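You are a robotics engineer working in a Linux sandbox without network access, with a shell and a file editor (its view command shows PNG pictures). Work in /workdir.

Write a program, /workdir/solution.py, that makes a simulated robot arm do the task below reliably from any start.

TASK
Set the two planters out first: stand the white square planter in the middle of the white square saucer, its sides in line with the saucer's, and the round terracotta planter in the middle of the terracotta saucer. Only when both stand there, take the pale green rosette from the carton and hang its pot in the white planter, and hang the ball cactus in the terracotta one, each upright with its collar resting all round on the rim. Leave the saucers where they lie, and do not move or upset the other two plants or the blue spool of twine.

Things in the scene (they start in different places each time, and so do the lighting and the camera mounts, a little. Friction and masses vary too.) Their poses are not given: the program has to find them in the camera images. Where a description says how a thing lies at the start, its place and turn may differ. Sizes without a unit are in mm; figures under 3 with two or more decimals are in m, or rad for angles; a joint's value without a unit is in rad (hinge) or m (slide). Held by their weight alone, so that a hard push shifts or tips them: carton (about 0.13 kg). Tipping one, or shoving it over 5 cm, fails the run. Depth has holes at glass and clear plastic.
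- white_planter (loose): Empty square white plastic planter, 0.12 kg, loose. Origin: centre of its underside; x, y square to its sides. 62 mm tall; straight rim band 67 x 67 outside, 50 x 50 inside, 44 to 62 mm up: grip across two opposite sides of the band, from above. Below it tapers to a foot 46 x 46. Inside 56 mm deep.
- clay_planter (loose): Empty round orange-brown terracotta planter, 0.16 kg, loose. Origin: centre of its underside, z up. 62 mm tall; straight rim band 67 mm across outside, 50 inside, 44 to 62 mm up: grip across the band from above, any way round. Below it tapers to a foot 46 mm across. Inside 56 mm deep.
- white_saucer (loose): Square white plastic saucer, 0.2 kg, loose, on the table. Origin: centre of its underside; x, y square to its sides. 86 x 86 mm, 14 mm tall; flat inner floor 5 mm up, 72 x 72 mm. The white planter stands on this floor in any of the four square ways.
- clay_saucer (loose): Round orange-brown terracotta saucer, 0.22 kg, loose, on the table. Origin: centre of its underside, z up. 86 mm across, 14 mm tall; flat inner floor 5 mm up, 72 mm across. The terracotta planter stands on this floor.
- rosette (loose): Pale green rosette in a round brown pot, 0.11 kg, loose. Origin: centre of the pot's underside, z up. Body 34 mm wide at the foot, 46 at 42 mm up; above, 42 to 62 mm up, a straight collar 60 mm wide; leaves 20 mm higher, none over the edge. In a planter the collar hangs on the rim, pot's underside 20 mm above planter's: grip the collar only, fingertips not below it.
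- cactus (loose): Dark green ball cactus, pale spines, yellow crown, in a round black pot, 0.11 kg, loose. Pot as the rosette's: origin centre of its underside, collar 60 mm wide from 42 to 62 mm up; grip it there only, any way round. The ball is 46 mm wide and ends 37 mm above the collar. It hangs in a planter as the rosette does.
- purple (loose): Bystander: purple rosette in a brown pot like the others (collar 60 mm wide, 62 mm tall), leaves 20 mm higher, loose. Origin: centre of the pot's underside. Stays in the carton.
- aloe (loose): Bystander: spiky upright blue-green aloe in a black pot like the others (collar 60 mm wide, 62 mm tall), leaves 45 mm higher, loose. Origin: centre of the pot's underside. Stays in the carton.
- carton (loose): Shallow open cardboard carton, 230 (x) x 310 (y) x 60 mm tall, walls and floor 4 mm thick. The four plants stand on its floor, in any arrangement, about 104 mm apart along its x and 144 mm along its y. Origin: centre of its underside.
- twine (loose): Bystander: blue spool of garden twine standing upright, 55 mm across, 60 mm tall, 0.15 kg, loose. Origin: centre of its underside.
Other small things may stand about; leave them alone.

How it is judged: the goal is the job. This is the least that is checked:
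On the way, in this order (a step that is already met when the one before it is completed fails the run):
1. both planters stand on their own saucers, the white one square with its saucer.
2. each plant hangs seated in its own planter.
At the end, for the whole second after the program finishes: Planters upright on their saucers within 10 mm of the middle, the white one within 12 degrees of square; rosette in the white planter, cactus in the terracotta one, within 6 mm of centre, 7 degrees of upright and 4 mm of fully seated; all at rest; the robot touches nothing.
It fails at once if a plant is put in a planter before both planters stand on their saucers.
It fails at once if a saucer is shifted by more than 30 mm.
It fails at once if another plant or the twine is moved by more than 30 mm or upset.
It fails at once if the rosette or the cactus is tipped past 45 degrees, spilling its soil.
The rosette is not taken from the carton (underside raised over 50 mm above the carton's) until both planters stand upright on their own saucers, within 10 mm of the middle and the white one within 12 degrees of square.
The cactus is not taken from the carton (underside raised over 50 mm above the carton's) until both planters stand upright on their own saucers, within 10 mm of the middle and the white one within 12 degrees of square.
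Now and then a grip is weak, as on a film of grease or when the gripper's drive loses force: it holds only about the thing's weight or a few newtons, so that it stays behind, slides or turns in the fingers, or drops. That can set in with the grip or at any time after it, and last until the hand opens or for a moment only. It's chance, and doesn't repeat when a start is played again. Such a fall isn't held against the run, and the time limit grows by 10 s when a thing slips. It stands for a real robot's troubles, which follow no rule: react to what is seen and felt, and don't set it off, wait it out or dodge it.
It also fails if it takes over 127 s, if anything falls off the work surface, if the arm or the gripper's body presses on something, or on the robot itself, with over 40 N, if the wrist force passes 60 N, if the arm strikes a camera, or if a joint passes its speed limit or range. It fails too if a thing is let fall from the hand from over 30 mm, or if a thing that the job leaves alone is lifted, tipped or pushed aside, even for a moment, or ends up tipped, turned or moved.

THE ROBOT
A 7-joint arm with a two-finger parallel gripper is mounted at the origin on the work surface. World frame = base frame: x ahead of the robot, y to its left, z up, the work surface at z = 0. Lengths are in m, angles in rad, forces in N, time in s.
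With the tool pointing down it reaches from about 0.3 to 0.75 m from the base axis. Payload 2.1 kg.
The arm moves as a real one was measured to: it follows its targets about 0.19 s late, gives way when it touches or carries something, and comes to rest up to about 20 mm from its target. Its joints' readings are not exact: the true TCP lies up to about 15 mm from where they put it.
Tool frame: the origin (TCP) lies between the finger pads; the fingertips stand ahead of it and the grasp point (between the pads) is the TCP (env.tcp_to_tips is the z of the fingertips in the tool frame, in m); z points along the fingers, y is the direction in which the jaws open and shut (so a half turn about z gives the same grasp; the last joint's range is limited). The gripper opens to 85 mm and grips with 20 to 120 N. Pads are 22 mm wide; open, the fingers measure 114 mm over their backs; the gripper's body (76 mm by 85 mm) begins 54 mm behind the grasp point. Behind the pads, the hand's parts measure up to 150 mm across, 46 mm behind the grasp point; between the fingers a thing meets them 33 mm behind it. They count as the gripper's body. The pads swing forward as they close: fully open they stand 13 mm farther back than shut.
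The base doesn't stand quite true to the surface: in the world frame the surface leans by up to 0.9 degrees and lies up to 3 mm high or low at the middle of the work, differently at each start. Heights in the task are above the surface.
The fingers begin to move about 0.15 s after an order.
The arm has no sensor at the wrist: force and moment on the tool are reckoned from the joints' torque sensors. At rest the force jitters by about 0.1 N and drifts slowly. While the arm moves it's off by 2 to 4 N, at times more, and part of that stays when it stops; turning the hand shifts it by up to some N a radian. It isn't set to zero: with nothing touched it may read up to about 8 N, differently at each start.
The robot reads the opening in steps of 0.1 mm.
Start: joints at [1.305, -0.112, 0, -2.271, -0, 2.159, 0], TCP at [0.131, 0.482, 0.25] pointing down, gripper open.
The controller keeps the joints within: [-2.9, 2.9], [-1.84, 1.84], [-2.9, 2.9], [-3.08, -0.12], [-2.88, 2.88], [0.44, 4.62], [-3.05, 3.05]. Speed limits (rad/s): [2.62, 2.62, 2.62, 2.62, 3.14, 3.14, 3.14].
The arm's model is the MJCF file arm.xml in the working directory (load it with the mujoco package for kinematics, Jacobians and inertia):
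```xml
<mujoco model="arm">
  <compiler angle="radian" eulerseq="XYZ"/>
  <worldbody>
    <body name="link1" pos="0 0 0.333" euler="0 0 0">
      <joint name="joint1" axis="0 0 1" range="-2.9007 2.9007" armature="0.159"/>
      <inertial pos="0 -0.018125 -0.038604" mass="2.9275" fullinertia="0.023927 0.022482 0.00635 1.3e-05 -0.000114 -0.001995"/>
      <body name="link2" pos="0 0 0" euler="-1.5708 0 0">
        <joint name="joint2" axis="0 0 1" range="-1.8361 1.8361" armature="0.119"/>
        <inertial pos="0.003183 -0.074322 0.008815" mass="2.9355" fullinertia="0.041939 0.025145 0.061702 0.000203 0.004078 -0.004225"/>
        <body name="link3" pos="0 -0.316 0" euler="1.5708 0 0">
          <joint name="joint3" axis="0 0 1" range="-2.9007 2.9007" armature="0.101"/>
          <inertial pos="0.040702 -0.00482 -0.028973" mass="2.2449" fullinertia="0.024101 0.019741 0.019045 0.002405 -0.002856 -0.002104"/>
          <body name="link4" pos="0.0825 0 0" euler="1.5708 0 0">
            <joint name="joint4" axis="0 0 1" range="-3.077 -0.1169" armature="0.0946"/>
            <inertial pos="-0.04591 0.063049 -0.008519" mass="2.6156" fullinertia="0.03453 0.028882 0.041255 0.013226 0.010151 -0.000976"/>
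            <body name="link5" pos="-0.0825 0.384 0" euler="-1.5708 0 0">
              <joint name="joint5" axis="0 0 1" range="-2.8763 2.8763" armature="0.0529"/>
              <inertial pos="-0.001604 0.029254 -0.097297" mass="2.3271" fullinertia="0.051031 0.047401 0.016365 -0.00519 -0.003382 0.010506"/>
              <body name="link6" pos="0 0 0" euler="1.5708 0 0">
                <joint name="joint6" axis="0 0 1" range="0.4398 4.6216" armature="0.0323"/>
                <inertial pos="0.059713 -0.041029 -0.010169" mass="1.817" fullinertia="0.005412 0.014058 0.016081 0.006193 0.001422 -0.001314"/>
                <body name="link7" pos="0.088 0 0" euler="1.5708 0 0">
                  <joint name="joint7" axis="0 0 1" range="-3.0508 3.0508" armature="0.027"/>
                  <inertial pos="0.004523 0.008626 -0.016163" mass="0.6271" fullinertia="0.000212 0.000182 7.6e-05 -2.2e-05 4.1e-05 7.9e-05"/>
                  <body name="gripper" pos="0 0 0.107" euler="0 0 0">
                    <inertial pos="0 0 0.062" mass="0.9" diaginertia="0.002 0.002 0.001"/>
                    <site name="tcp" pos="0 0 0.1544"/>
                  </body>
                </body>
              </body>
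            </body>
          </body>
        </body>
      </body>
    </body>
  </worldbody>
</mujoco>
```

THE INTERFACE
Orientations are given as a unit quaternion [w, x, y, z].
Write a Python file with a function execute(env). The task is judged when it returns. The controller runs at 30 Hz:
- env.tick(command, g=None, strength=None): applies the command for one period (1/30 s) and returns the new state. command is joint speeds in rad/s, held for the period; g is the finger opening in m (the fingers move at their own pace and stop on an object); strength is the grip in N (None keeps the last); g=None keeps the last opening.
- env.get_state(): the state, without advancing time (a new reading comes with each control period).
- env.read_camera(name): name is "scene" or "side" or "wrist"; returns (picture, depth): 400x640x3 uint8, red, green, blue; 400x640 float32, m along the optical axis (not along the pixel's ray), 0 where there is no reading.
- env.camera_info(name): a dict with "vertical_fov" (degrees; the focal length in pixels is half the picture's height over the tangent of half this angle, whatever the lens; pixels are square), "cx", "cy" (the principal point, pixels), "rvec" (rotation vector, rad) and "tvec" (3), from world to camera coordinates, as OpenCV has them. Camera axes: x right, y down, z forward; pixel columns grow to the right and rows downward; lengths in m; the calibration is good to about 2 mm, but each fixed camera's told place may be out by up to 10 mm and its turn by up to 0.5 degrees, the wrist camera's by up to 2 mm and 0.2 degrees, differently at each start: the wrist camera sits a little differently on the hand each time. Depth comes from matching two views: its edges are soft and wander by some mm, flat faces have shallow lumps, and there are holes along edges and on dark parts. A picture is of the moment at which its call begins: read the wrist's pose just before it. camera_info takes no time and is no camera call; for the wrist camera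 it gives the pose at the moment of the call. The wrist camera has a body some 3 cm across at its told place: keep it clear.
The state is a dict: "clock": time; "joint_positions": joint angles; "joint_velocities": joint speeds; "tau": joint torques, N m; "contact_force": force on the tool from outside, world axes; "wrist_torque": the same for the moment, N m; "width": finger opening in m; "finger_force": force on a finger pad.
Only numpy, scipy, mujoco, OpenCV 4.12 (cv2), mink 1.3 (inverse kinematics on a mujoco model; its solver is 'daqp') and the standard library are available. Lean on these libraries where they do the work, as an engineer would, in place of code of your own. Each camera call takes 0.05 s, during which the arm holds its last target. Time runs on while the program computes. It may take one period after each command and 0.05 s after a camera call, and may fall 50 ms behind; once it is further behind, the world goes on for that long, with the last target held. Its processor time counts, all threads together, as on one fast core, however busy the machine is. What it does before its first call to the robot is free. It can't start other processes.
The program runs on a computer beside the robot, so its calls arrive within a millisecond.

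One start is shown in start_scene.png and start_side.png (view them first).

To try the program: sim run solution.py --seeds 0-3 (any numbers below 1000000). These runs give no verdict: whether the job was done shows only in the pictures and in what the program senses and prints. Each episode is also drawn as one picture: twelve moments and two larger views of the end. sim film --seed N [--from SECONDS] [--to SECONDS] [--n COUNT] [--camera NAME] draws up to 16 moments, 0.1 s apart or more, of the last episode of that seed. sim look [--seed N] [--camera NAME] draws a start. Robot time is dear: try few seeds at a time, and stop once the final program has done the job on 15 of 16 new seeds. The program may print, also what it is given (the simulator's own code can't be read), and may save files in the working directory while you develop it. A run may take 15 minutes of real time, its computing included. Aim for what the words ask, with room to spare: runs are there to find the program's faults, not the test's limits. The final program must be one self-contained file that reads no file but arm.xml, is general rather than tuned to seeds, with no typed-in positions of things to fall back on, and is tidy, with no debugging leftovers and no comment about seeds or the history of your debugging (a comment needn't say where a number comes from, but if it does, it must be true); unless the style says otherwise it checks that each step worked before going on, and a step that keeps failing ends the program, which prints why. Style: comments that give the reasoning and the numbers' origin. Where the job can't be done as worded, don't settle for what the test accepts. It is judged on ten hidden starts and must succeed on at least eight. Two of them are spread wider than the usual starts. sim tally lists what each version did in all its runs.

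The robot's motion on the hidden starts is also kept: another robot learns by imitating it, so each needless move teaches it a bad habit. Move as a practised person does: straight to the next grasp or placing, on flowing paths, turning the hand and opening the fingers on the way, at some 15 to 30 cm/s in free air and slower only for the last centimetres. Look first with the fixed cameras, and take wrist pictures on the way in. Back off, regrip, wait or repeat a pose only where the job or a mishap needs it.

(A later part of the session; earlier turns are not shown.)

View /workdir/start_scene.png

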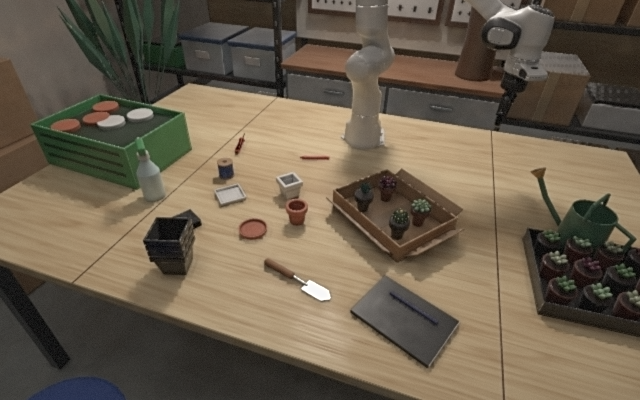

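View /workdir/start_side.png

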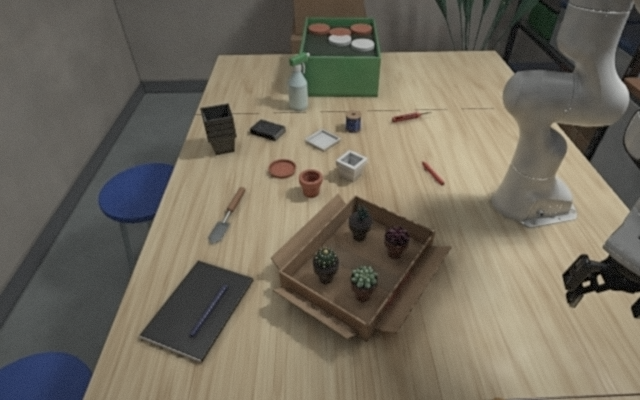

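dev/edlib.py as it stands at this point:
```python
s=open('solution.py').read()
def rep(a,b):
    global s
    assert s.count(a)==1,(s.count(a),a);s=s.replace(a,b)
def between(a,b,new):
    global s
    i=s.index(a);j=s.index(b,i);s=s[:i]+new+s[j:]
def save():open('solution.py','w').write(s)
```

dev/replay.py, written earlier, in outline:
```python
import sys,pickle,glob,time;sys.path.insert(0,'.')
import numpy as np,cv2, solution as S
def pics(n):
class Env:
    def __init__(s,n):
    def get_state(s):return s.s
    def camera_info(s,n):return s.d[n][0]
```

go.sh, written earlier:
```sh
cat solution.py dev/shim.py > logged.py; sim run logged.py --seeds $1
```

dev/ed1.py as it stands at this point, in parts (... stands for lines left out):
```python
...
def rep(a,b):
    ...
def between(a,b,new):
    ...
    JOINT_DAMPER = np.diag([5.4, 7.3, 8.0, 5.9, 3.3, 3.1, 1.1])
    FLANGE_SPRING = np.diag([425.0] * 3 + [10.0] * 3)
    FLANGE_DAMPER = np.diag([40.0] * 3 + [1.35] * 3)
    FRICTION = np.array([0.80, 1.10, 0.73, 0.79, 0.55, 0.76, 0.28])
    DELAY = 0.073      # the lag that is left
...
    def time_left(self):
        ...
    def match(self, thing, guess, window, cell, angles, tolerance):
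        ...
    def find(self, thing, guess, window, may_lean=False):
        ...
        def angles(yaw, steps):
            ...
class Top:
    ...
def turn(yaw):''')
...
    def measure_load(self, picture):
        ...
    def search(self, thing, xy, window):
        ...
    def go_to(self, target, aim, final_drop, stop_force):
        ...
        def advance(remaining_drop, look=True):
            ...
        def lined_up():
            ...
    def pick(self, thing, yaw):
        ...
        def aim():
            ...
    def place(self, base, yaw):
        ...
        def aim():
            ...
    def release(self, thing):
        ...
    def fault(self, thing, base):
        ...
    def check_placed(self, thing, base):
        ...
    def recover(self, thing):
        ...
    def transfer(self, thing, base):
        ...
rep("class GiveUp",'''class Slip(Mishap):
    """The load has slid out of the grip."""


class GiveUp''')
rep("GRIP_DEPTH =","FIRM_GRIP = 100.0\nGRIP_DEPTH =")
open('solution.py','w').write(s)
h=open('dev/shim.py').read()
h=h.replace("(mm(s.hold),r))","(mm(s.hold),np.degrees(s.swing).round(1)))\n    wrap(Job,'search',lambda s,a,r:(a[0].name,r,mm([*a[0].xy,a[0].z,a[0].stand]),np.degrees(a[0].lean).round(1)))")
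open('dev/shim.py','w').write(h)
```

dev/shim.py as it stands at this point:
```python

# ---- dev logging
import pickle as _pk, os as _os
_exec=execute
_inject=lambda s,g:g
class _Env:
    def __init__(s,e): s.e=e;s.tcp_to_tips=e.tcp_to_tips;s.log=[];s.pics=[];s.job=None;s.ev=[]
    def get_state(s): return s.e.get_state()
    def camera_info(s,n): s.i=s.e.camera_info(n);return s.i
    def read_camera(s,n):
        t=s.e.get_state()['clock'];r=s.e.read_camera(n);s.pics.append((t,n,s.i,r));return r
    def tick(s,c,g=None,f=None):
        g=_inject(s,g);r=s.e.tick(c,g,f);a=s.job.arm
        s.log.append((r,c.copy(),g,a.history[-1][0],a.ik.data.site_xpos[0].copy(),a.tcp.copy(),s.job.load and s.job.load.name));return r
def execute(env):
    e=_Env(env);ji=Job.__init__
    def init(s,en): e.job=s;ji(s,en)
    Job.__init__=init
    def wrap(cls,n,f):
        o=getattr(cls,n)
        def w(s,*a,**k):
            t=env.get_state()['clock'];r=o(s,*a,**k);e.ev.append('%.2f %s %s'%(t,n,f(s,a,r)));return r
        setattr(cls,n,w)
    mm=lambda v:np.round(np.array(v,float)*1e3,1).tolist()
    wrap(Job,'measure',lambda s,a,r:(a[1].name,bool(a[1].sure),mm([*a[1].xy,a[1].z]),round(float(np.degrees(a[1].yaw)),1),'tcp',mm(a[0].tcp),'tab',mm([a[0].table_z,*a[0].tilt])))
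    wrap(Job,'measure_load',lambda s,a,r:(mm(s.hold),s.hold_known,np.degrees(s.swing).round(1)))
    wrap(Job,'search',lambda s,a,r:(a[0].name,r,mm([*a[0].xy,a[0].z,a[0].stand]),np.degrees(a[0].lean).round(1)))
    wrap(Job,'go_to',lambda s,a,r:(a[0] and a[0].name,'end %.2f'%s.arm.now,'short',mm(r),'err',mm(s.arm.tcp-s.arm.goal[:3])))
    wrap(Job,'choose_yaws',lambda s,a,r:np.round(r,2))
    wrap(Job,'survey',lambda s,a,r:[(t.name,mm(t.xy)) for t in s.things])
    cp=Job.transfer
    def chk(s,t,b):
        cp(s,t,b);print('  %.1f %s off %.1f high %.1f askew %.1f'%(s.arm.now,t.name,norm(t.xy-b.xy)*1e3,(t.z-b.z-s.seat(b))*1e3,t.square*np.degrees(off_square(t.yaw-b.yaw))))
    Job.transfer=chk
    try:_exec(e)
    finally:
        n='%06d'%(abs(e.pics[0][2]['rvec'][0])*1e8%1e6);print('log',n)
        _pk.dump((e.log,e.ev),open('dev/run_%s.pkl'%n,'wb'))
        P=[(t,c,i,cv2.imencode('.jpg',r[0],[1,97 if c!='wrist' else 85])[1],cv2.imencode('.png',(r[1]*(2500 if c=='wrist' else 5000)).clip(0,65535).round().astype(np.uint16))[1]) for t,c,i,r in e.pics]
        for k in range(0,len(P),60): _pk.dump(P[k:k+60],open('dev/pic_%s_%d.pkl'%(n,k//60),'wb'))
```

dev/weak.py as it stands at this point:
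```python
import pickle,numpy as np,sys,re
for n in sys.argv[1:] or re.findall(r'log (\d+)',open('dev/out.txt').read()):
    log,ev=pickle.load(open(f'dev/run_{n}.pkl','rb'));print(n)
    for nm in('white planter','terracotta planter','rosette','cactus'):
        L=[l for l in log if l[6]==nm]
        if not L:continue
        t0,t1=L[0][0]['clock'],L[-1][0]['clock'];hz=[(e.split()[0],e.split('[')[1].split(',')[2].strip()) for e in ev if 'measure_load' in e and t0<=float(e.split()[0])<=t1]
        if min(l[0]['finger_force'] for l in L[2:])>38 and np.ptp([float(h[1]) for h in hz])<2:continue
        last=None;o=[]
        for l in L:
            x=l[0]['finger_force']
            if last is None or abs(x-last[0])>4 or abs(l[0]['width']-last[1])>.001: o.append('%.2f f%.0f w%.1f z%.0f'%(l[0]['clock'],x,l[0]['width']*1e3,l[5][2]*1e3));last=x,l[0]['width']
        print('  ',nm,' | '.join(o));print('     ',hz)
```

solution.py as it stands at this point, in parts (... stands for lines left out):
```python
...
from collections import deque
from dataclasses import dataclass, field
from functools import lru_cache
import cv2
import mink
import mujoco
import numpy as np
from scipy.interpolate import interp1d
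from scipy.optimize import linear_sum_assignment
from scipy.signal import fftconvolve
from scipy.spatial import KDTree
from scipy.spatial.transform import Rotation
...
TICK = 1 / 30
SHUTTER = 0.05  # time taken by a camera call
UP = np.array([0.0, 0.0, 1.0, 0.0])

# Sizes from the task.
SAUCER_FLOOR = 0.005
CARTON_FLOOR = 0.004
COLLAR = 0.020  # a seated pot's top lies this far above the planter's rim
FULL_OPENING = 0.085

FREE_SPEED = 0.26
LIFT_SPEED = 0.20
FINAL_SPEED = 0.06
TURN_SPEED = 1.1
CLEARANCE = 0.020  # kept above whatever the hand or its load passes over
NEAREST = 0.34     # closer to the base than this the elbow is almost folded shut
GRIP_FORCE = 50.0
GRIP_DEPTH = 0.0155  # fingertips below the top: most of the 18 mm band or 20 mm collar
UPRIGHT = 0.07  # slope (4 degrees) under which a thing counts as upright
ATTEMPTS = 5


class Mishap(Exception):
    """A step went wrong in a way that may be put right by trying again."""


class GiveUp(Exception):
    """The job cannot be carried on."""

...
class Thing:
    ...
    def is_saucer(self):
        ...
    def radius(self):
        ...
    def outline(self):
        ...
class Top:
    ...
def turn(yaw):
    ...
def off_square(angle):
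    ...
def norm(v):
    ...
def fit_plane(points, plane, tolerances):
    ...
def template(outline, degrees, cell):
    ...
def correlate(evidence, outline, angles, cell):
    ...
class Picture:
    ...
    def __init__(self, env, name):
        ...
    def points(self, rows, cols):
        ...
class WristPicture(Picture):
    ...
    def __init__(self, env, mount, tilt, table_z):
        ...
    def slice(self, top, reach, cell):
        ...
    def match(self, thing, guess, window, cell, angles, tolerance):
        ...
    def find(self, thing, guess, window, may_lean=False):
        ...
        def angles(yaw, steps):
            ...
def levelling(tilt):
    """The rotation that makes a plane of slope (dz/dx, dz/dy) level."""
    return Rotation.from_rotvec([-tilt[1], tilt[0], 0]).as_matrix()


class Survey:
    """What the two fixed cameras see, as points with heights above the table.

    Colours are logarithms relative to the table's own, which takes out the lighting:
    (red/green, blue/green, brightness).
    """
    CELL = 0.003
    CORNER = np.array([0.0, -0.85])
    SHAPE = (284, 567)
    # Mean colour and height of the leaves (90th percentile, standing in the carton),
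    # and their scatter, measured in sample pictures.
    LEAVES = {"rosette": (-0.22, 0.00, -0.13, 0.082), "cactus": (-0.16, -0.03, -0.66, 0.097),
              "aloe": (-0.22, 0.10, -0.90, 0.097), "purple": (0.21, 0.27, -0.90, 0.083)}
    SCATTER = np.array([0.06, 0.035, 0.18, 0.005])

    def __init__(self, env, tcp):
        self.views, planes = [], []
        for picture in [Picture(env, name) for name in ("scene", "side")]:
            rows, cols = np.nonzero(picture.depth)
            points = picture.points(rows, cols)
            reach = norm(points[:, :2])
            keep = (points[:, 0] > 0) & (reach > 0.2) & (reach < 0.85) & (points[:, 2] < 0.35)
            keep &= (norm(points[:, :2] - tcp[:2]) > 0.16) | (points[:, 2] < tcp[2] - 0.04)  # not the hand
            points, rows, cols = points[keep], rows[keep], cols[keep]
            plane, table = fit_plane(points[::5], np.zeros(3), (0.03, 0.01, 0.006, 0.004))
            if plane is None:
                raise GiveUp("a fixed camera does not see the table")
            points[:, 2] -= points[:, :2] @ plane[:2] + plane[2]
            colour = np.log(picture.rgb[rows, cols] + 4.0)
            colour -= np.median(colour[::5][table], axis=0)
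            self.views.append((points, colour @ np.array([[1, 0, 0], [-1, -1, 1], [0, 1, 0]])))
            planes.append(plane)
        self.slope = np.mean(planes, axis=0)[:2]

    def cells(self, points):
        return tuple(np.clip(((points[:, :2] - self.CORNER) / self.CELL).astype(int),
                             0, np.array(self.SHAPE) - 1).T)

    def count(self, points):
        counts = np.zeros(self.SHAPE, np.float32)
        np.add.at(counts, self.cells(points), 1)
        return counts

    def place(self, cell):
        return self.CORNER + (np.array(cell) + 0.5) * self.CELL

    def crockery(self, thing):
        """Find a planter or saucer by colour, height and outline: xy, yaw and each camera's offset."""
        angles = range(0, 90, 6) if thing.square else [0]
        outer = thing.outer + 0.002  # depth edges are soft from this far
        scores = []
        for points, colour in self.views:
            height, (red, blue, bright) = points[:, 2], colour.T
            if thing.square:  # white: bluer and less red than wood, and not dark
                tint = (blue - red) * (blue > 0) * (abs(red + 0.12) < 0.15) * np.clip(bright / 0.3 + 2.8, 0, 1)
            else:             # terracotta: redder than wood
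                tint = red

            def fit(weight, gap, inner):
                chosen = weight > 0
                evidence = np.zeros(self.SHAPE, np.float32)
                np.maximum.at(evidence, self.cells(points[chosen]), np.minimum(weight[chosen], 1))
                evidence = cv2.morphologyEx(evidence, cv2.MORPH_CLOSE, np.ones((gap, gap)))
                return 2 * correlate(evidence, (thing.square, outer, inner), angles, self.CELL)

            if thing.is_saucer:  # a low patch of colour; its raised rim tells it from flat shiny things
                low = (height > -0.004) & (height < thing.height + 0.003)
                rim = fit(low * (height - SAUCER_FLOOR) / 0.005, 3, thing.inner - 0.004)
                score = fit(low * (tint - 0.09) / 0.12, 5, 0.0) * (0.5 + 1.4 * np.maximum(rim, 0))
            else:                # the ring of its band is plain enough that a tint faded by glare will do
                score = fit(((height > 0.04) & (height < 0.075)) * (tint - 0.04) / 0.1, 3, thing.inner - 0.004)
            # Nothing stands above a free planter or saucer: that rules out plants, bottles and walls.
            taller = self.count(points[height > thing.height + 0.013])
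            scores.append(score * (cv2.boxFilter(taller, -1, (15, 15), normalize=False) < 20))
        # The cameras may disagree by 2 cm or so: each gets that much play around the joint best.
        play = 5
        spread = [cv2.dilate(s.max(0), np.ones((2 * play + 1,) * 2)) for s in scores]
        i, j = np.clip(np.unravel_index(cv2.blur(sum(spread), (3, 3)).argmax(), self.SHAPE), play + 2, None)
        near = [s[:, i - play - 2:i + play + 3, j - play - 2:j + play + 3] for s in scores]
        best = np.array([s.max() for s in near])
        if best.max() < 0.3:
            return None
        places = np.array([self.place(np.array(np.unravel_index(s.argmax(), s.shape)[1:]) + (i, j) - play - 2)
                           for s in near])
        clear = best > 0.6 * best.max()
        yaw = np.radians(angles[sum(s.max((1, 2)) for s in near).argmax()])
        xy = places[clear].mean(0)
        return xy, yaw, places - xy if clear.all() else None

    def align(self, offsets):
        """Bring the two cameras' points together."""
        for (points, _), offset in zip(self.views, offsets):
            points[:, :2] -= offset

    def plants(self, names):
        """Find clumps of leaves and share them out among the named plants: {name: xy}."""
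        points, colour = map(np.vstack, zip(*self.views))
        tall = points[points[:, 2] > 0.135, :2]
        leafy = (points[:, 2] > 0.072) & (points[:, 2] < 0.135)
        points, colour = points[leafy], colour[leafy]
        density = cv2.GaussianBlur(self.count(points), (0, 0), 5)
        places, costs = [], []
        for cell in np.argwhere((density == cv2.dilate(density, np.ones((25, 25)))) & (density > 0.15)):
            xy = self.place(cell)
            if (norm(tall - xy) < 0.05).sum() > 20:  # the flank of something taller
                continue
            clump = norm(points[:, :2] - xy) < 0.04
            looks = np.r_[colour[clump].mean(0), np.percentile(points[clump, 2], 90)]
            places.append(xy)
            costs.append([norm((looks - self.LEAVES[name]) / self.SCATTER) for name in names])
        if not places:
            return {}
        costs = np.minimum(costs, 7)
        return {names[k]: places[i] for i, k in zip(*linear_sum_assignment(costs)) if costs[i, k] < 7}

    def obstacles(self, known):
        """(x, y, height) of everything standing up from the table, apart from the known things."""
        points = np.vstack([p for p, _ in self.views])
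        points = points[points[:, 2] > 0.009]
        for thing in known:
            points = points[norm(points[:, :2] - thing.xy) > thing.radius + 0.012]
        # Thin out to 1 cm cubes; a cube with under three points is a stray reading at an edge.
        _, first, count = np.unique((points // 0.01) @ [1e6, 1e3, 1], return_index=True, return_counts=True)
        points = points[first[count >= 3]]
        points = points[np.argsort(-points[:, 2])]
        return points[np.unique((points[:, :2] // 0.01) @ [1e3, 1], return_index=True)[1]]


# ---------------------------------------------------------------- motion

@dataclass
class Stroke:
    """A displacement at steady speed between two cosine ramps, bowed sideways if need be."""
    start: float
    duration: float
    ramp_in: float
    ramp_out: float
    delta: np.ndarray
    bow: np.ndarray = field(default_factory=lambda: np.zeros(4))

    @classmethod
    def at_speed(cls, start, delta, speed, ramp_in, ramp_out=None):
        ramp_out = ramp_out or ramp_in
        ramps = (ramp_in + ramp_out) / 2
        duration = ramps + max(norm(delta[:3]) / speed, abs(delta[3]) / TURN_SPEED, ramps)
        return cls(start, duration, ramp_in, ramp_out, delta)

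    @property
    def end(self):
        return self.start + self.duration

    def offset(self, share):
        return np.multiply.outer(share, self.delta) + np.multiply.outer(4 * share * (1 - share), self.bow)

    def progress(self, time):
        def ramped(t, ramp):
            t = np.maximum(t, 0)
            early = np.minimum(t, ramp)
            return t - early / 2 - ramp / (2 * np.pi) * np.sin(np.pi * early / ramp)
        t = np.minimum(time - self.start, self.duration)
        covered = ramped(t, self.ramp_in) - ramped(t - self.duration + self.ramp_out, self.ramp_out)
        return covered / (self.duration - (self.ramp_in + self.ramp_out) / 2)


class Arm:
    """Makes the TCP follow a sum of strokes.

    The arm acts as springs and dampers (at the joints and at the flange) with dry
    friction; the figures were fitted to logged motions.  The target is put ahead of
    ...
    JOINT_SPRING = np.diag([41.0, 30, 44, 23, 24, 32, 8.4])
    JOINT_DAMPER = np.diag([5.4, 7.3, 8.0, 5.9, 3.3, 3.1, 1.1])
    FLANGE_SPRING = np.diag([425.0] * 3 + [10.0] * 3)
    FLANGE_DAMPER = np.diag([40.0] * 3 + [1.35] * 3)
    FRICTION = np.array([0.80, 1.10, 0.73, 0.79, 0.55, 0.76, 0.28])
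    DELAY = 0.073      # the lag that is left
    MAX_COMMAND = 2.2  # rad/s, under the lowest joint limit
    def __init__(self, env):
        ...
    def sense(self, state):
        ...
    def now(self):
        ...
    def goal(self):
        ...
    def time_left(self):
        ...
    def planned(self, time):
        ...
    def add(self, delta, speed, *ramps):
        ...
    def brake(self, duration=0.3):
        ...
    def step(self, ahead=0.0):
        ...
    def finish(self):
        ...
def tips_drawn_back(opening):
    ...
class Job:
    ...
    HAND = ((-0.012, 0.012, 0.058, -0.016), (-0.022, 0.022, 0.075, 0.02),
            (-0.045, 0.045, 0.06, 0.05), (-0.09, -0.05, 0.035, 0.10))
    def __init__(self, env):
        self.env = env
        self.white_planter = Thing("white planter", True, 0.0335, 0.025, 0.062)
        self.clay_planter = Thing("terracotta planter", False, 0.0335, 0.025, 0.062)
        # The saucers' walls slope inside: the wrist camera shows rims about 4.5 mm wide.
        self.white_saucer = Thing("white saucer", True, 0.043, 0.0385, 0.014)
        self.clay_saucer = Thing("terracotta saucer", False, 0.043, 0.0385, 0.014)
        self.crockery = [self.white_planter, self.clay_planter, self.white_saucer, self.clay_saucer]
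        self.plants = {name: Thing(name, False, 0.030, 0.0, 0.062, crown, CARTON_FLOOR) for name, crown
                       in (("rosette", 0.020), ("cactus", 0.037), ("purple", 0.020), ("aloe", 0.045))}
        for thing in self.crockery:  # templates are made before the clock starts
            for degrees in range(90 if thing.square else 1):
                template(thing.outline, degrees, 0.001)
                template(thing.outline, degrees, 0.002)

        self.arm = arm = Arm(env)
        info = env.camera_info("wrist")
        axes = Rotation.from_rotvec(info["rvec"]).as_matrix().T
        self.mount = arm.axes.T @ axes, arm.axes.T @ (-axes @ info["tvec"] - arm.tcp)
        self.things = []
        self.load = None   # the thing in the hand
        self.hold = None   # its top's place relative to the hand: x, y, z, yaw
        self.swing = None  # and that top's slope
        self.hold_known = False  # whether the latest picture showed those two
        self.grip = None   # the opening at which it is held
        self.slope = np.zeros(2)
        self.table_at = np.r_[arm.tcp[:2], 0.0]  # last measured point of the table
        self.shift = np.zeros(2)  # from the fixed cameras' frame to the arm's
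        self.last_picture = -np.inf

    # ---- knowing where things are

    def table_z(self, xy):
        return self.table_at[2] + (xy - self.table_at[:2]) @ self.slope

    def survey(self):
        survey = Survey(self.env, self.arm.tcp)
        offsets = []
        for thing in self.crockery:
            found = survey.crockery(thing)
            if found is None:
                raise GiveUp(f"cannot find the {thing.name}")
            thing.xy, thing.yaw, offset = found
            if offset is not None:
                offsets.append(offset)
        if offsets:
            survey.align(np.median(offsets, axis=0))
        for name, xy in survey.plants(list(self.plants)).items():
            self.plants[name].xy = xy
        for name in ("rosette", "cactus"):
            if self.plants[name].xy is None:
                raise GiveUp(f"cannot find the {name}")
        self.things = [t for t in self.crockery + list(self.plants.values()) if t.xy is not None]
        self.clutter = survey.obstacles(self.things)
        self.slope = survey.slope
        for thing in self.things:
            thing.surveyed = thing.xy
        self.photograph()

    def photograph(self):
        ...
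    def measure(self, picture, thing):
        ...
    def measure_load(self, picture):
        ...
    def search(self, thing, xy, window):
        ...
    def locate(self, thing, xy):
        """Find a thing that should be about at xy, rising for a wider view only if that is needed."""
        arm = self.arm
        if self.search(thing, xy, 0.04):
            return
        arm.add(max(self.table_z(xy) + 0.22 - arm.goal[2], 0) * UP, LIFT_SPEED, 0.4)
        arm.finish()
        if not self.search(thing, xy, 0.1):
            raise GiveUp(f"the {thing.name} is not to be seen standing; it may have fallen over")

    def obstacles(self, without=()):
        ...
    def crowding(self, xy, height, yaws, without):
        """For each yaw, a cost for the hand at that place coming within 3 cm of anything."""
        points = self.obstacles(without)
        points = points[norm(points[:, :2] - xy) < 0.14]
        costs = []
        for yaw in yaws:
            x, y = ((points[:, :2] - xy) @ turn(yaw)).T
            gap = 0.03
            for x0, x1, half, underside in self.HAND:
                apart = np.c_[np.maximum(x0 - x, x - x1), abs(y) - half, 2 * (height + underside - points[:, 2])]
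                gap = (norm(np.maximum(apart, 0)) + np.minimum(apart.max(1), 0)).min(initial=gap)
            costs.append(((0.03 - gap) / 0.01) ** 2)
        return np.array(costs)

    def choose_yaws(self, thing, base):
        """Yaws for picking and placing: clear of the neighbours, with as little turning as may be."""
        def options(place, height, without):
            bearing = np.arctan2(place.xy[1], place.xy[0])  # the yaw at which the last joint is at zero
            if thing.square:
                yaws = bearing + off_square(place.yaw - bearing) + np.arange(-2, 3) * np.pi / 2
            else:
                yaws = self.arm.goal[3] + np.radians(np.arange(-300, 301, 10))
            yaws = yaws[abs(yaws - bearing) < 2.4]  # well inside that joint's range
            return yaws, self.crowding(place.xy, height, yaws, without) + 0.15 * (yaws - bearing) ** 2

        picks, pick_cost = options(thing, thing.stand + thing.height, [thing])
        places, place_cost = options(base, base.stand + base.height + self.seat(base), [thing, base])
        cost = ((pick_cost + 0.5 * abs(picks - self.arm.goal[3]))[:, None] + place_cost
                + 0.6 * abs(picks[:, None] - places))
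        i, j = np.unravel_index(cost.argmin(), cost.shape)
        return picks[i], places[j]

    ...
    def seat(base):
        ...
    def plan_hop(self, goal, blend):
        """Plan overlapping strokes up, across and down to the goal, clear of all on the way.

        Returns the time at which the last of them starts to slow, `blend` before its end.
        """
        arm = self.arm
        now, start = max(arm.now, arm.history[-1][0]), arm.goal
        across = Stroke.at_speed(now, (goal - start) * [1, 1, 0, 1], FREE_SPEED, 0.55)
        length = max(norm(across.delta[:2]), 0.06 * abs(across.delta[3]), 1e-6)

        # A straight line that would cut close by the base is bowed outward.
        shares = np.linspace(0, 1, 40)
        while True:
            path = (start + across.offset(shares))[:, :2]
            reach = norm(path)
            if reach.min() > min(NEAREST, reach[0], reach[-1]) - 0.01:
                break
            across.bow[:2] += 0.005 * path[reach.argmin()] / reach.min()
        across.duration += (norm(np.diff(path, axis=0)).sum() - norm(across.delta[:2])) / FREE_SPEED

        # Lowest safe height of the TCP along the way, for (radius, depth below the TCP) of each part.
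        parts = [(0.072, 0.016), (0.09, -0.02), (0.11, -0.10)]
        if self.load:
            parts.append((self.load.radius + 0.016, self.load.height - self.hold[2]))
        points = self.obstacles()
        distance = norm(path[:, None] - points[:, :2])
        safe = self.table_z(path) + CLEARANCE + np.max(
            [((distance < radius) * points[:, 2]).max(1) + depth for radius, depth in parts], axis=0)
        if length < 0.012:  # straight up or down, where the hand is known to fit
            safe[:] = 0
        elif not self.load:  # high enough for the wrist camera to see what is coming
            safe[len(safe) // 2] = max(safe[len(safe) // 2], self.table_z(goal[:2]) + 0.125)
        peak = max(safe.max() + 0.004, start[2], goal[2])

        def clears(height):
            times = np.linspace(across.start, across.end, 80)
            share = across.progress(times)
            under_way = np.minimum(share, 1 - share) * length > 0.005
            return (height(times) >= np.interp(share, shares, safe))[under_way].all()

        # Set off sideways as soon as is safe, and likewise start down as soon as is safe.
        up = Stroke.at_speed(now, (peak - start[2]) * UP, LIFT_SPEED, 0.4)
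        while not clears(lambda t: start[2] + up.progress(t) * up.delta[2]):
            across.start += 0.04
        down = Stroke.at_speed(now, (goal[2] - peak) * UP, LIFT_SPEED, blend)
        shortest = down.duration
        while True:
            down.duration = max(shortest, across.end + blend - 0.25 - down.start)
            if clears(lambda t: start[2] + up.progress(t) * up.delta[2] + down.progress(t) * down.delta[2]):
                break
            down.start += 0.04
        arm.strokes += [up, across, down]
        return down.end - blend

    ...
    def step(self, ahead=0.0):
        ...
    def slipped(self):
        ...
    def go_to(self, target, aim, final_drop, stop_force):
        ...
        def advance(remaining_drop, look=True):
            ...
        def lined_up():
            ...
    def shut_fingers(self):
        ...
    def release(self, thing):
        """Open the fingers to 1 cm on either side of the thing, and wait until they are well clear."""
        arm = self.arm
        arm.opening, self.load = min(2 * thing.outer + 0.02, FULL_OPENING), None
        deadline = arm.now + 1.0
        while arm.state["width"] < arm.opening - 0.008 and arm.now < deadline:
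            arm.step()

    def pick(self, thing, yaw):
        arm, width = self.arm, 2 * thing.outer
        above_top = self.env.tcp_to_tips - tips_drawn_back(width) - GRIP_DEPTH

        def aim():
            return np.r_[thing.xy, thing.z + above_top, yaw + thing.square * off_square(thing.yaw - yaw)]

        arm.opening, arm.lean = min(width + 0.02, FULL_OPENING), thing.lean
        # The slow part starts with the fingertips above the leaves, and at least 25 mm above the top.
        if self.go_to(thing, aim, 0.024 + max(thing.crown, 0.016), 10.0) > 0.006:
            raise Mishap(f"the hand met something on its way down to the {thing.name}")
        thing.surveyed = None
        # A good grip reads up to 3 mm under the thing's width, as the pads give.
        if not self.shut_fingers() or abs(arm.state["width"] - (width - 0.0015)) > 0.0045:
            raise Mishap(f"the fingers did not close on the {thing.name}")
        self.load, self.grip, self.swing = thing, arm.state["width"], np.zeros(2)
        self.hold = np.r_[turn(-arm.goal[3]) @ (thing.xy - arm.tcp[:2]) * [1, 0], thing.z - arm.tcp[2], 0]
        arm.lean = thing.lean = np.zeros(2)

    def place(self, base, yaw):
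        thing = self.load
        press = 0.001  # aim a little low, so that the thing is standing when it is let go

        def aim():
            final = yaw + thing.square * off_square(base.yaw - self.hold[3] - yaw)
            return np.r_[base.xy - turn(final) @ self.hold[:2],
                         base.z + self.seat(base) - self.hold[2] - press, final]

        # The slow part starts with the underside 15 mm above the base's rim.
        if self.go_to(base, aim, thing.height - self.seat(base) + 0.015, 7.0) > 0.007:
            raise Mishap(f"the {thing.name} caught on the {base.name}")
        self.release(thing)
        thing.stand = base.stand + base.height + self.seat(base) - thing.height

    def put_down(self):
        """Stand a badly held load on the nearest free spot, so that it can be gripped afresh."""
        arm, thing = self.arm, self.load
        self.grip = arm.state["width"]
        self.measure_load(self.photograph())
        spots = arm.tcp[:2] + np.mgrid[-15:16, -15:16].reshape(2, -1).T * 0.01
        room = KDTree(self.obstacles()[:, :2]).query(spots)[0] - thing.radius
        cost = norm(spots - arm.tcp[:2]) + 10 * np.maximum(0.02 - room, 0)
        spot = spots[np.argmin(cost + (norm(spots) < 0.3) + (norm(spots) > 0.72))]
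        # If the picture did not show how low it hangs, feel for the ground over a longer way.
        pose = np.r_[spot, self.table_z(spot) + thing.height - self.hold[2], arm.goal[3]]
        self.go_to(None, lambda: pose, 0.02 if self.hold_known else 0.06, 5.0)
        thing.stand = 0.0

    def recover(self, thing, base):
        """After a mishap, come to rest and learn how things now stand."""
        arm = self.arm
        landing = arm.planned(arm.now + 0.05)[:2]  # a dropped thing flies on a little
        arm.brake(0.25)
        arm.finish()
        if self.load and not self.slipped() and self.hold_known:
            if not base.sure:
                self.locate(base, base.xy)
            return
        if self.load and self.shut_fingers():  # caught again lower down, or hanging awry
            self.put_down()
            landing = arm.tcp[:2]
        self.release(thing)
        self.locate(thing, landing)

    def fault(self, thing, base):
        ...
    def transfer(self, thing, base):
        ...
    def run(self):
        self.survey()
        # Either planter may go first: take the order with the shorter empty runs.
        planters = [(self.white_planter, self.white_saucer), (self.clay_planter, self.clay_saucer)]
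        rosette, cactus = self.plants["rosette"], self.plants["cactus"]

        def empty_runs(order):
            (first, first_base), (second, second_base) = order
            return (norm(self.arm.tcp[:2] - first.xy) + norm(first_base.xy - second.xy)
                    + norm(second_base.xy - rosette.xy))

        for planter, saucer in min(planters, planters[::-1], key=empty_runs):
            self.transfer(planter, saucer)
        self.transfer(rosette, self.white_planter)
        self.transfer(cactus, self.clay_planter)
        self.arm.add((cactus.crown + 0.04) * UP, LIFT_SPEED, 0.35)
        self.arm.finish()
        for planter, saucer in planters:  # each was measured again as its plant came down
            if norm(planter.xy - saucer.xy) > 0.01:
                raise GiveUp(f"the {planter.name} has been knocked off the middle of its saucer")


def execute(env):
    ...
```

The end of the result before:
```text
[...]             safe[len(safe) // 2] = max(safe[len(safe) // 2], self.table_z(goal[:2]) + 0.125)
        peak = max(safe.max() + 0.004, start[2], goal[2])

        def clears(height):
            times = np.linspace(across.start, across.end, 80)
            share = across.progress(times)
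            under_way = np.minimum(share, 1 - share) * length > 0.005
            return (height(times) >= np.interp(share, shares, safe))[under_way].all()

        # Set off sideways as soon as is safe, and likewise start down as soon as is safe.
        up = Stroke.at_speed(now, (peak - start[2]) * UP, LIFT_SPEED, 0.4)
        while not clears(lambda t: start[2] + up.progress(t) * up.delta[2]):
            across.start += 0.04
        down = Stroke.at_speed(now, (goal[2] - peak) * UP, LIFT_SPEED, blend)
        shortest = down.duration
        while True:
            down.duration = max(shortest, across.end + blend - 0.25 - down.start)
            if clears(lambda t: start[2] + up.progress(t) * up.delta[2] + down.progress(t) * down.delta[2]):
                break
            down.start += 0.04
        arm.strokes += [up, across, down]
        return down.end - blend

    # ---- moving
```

```bash
cd /workdir; cat > dev/ed4.py <<'E'
from edlib import *
between("FREE_SPEED = 0.26","class Mishap",'''# A practised pace: under 0.3 m/s in free air, slow only for the last few centimetres.
FREE_SPEED = 0.26
LIFT_SPEED = 0.20
FINAL_SPEED = 0.06
TURN_SPEED = 1.1

CLEARANCE = 0.020    # kept above whatever the hand or its load passes over
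NEAREST = 0.34       # paths keep this far from the base, inside the 0.3 m at which the reach ends
GRIP_FORCE = 50.0    # some 30 times the weight of the heaviest load
GRIP_DEPTH = 0.0155  # fingertips below the top: most of the 18 mm band or 20 mm collar, and no lower
UPRIGHT = 0.07       # slope (4 degrees) under which a thing counts as upright
ATTEMPTS = 5         # at each transfer


''')
rep("paths keep this far from the base, inside the 0.3 m at which the reach ends","paths keep this far from the base: the reach starts at about 0.3 m")
rep("landing = arm.planned(arm.now + 0.05)[:2]  # a dropped thing flies on a little","landing = arm.planned(arm.now)[:2]  # a little ahead of the hand, as a dropped thing flies on")
rep("        arm.add(max(self.table_z(xy) + 0.22 - arm.goal[2], 0) * UP, LIFT_SPEED, 0.4)\n","        self.plan_hop(np.r_[xy, self.table_z(xy) + 0.22, arm.goal[3]], 0.35)\n")
rep('''        for planter, saucer in min(planters, planters[::-1], key=empty_runs):
            self.transfer(planter, saucer)
        self.transfer(rosette, self.white_planter)
        self.transfer(cactus, self.clay_planter)
        self.arm.add((cactus.crown + 0.04) * UP, LIFT_SPEED, 0.35)
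''','''        steps = min(planters, planters[::-1], key=empty_runs)
        for thing, base in steps + [(rosette, self.white_planter), (cactus, self.clay_planter)]:
            self.transfer(thing, base)
            print(f"The {thing.name} sits in the {base.name}, {norm(thing.xy - base.xy) * 1e3:.1f} mm off centre.")
        self.arm.add((cactus.crown + 0.04) * UP, LIFT_SPEED, 0.4)  # fingertips clear of the cactus
''')
rep('''        cost = ((pick_cost''','''        # A radian of turning costs about as much as giving up the first 7 mm of the 3 cm gap.
        cost = ((pick_cost''')
rep('''            for x0, x1, half, underside in self.HAND:
''','''            for x0, x1, half, underside in self.HAND:  # a gap in height counts double: it is better known
''')
rep('''for (radius, depth below the TCP) of each part.
''','''for (radius, depth below the TCP) of each
        # part: fingers, knuckles, camera and load, with some 15 mm to spare for the rough layout.
''')
rep('''    def survey(self):
''','''    def survey(self):
        """Get the rough layout from the fixed cameras, before the arm moves."""
''')
rep('''    def pick(self, thing, yaw):
''','''    def pick(self, thing, yaw):
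        """Grip the thing by its band or collar, with the hand at about that yaw."""
''')
rep('''    def place(self, base, yaw):
''','''    def place(self, base, yaw):
        """Carry the load to the middle of the base, square with it if need be, and let go."""
''')
rep('''        if self.go_to(thing, aim, 0.024 + max(thing.crown, 0.016), 10.0) > 0.006:''','''        if self.go_to(thing, aim, final_drop=0.024 + max(thing.crown, 0.016), stop_force=10.0) > 0.006:''')
rep("thing.height - self.seat(base) + 0.015, 7.0)","final_drop=thing.height - self.seat(base) + 0.015, stop_force=7.0)")
rep("0.02 if self.hold_known else 0.06, 5.0)","final_drop=0.02 if self.hold_known else 0.06, stop_force=5.0)")
rep("and at least 25 mm above the top.","and about 25 mm or more above the top.")
rep("        self.last_picture = -np.inf","        self.last_picture = -np.inf")
rep("        self.things = []\n","        self.things = []\n        self.clutter = None  # (x, y, height) of all else that the fixed cameras see\n")
rep("        self.slope = np.zeros(2)\n        self.table_at","        self.slope = np.zeros(2)  # of the table\n        self.table_at")
rep("        self.mount = arm","        # The wrist camera's axes and place in the tool frame.\n        self.mount = arm")
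save()
h=open('dev/shim.py').read()
h=h.replace("    try:_exec(e)\n","    try:\n        _exec(e)\n        for c in('scene','side'):e.camera_info(c);e.read_camera(c)\n")
open('dev/shim.py','w').write(h)
E
PYTHONPATH=dev python dev/ed4.py; sh go.sh 101,107,110,129 > dev/out.txt; grep -v -e drawn -e "sits in" dev/out.txt; python dev/weak.py
cat > dev/t.py <<'E'
import sys,re;sys.path.insert(0,'dev')
from replay import *
rows=[]
for n in re.findall(r'log (\d+)',open('dev/out.txt').read()):
    P=pics(n);a,b=P[1][3][0],P[-1][3][0];sl=np.s_[100:400,200:500]
    d=np.clip(128+3*(cv2.GaussianBlur(b.astype('f')/b.mean()-a.astype('f')/a.mean(),(0,0),.7))*110,0,255).astype(np.uint8)
    rows.append(np.vstack([a[sl],b[sl],d[sl]]))
cv2.imwrite('dev/d.png',cv2.resize(np.hstack(rows)[...,::-1],None,fx=1.6,fy=1.6))
E
python dev/t.py
```

View /workdir/dev/d.png

```text
seed 101: ran (34.03 s, 0.66 s of it while the program computed)
  peaks (forces smoothed over 0.04 s; joint_speed as a share of its limit): {'wrist_N': 10.16, 'joint_speed': 0.39}
  printed:
      8.3 white planter off 0.9 high 0.2 askew 0.0
      13.5 terracotta planter off 0.7 high 0.5 askew 0.0
      22.0 rosette off 0.7 high 0.8 askew 0.0
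      31.7 cactus off 1.1 high 0.8 askew 0.0
    Done: both plants hang in their planters.
    log 974369
seed 107: ran (32.67 s, 0.84 s of it while the program computed)
  peaks (forces smoothed over 0.04 s; joint_speed as a share of its limit): {'wrist_N': 11.5, 'joint_speed': 0.56}
  printed:
      8.9 terracotta planter off 0.7 high 0.0 askew 0.0
      14.1 white planter off 1.7 high -0.1 askew -0.1
      21.2 rosette off 1.5 high 0.4 askew 0.0
      30.1 cactus off 1.8 high 0.4 askew 0.0
    Done: both plants hang in their planters.
    log 453252
seed 110: ran (33.64 s, 0.72 s of it while the program computed)
  peaks (forces smoothed over 0.04 s; joint_speed as a share of its limit): {'wrist_N': 10.42, 'joint_speed': 0.39}
  printed:
      8.5 white planter off 0.8 high 0.2 askew -0.4
      14.2 terracotta planter off 1.0 high 0.4 askew 0.0
      22.4 rosette off 0.5 high 0.9 askew -0.0
      31.2 cactus off 1.1 high 0.5 askew 0.0
    Done: both plants hang in their planters.
    log 314993
seed 129: ran (38.89 s, 0.61 s of it while the program computed)
  peaks (forces smoothed over 0.04 s; joint_speed as a share of its limit): {'wrist_N': 12.07, 'joint_speed': 0.39}
  printed:
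    At 6.5 s the terracotta planter slipped from the fingers.
      12.8 terracotta planter off 1.8 high 0.1 askew 0.0
      18.4 white planter off 1.1 high -0.0 askew -1.0
      25.8 rosette off 1.1 high 0.6 askew 0.0
      36.4 cactus off 1.7 high 0.3 askew 0.0
    Done: both plants hang in their planters.
    log 010922
4 run
974369
   white planter 5.76 f59 w65.7 z68 | 7.51 f26 w66.5 z91 | 7.61 f20 w66.6 z86
      [('5.81', '3.1'), ('6.53', '3.0'), ('6.84', '3.1'), ('7.16', '3.1'), ('7.44', '3.1')]
453252
314993
010922
   terracotta planter 6.00 f56 w65.7 z71 | 6.12 f39 w64.3 z69 | 6.15 f50 w64.3 z69 | 6.18 f31 w64.8 z69 | 6.22 f8 w65.3 z69 | 6.38 f4 w65.3 z75 | 6.48 f0 w60.9 z85 | 6.52 f0 w56.0 z89 | 6.55 f0 w51.0 z93 | 6.58 f0 w45.9 z96 | 6.62 f0 w40.8 z99 | 6.65 f0 w35.5 z101 | 6.68 f0 w30.3 z103 | 6.72 f0 w24.9 z105 | 6.75 f0 w19.6 z105 | 6.78 f0 w14.2 z105 | 9.92 f58 w64.2 z71
      [('6.05', '2.5'), ('9.97', '2.5'), ('10.65', '2.4'), ('11.03', '2.4'), ('11.35', '2.5'), ('11.63', '2.5'), ('11.95', '2.5')]
```

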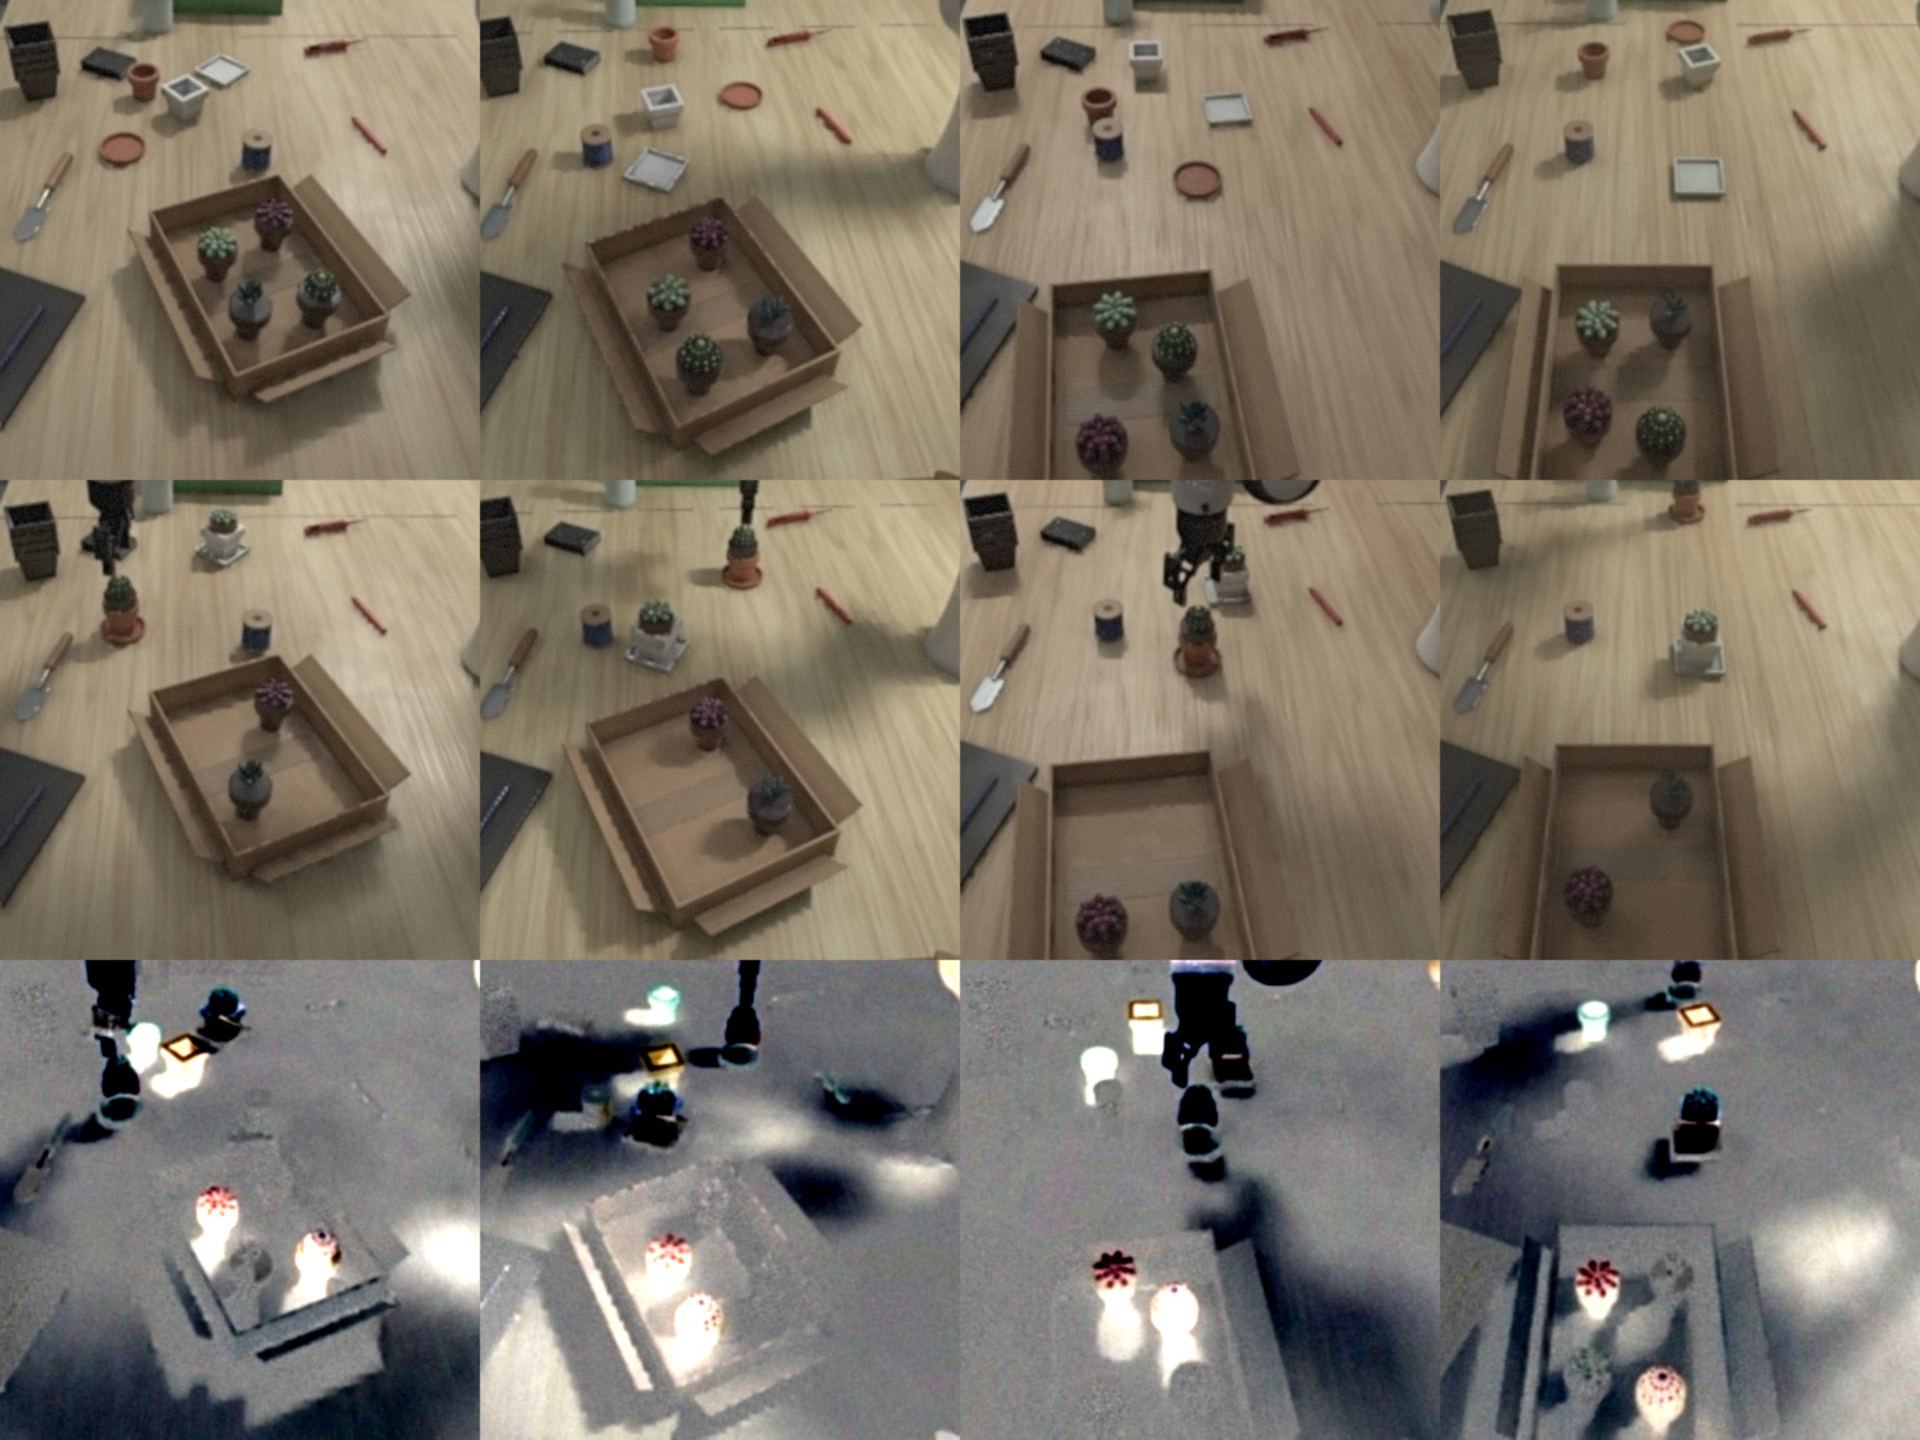

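```bash
cd /workdir; sed -i 's/# A practised pace: under 0.3 m\/s in free air/# A practised pace: brisk in free air/; s/the figures were fitted to logged motions\.  The target is put ahead of/the figures are based on a fit to logged motions.  The target is put ahead of/' solution.py; md5sum solution.py; sim run solution.py --seeds 5000-5007 | tee dev/f1.txt
```

```text
eaf1fa02173c769afcb627c3018d10d6  solution.py
seed 5000: ran (36.13 s, 0.36 s of it while the program computed)
  peaks (forces smoothed over 0.04 s; joint_speed as a share of its limit): {'wrist_N': 11.03, 'joint_speed': 0.41}
  printed:
    The terracotta planter sits in the terracotta saucer, 1.1 mm off centre.
    The white planter sits in the white saucer, 1.1 mm off centre.
    At 21.6 s the rosette caught on the white planter.
    The rosette sits in the white planter, 1.1 mm off centre.
    The cactus sits in the terracotta planter, 2.1 mm off centre.
    Done: both plants hang in their planters.
seed 5001: ran (35.33 s, 1.91 s of it while the program computed)
  peaks (forces smoothed over 0.04 s; joint_speed as a share of its limit): {'wrist_N': 12.39, 'joint_speed': 0.31}
  printed:
    The terracotta planter sits in the terracotta saucer, 1.1 mm off centre.
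    The white planter sits in the white saucer, 1.5 mm off centre.
    The rosette sits in the white planter, 0.7 mm off centre.
    The cactus sits in the terracotta planter, 2.1 mm off centre.
    Done: both plants hang in their planters.
seed 5002: ran (32.83 s, 1.9 s of it while the program computed)
  peaks (forces smoothed over 0.04 s; joint_speed as a share of its limit): {'wrist_N': 11.75, 'joint_speed': 0.53}
  printed:
    The white planter sits in the white saucer, 1.1 mm off centre.
    The terracotta planter sits in the terracotta saucer, 1.0 mm off centre.
    The rosette sits in the white planter, 1.7 mm off centre.
    The cactus sits in the terracotta planter, 1.4 mm off centre.
    Done: both plants hang in their planters.
seed 5003: ran (34.08 s, 1.76 s of it while the program computed)
  peaks (forces smoothed over 0.04 s; joint_speed as a share of its limit): {'wrist_N': 10.75, 'joint_speed': 0.32}
  printed:
    The terracotta planter sits in the terracotta saucer, 1.4 mm off centre.
    The white planter sits in the white saucer, 1.0 mm off centre.
    The rosette sits in the white planter, 1.1 mm off centre.
    The cactus sits in the terracotta planter, 1.2 mm off centre.
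    Done: both plants hang in their planters.
seed 5004: ran (34.68 s, 0.34 s of it while the program computed)
  peaks (forces smoothed over 0.04 s; joint_speed as a share of its limit): {'wrist_N': 11.84, 'joint_speed': 0.36}
  printed:
    The terracotta planter sits in the terracotta saucer, 1.0 mm off centre.
    The white planter sits in the white saucer, 1.4 mm off centre.
    The rosette sits in the white planter, 1.5 mm off centre.
    The cactus sits in the terracotta planter, 1.9 mm off centre.
    Done: both plants hang in their planters.
seed 5005: ran (34.35 s, 0.2 s of it while the program computed)
  peaks (forces smoothed over 0.04 s; joint_speed as a share of its limit): {'wrist_N': 10.01, 'joint_speed': 0.41}
  printed:
    The terracotta planter sits in the terracotta saucer, 1.1 mm off centre.
    The white planter sits in the white saucer, 0.7 mm off centre.
    At 17.1 s the rosette slipped from the fingers.
    The rosette sits in the white planter, 0.7 mm off centre.
    The cactus sits in the terracotta planter, 2.1 mm off centre.
    Done: both plants hang in their planters.
seed 5006: ran (31.62 s, 0.34 s of it while the program computed)
  peaks (forces smoothed over 0.04 s; joint_speed as a share of its limit): {'wrist_N': 10.68, 'joint_speed': 0.58}
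  printed:
    The white planter sits in the white saucer, 1.0 mm off centre.
    The terracotta planter sits in the terracotta saucer, 1.1 mm off centre.
    The rosette sits in the white planter, 1.4 mm off centre.
    The cactus sits in the terracotta planter, 1.5 mm off centre.
    Done: both plants hang in their planters.
seed 5007: ran (33.83 s, 0.47 s of it while the program computed)
  peaks (forces smoothed over 0.04 s; joint_speed as a share of its limit): {'wrist_N': 11.06, 'joint_speed': 0.43}
  printed:
    The white planter sits in the white saucer, 0.4 mm off centre.
    The terracotta planter sits in the terracotta saucer, 1.0 mm off centre.
    The rosette sits in the white planter, 1.6 mm off centre.
    The cactus sits in the terracotta planter, 2.1 mm off centre.
    Done: both plants hang in their planters.
seed 5000 drawn, picture: /workdir/pics/film_90_5000.png
seed 5001 drawn, picture: /workdir/pics/film_90_5001.png
seed 5002 drawn, picture: /workdir/pics/film_90_5002.png
seed 5003 drawn, picture: /workdir/pics/film_90_5003.png
seed 5004 drawn, picture: /workdir/pics/film_90_5004.png
seed 5005 drawn, picture: /workdir/pics/film_90_5005.png
seed 5006 drawn, picture: /workdir/pics/film_90_5006.png
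seed 5007 drawn, picture: /workdir/pics/film_90_5007.png
8 run
```

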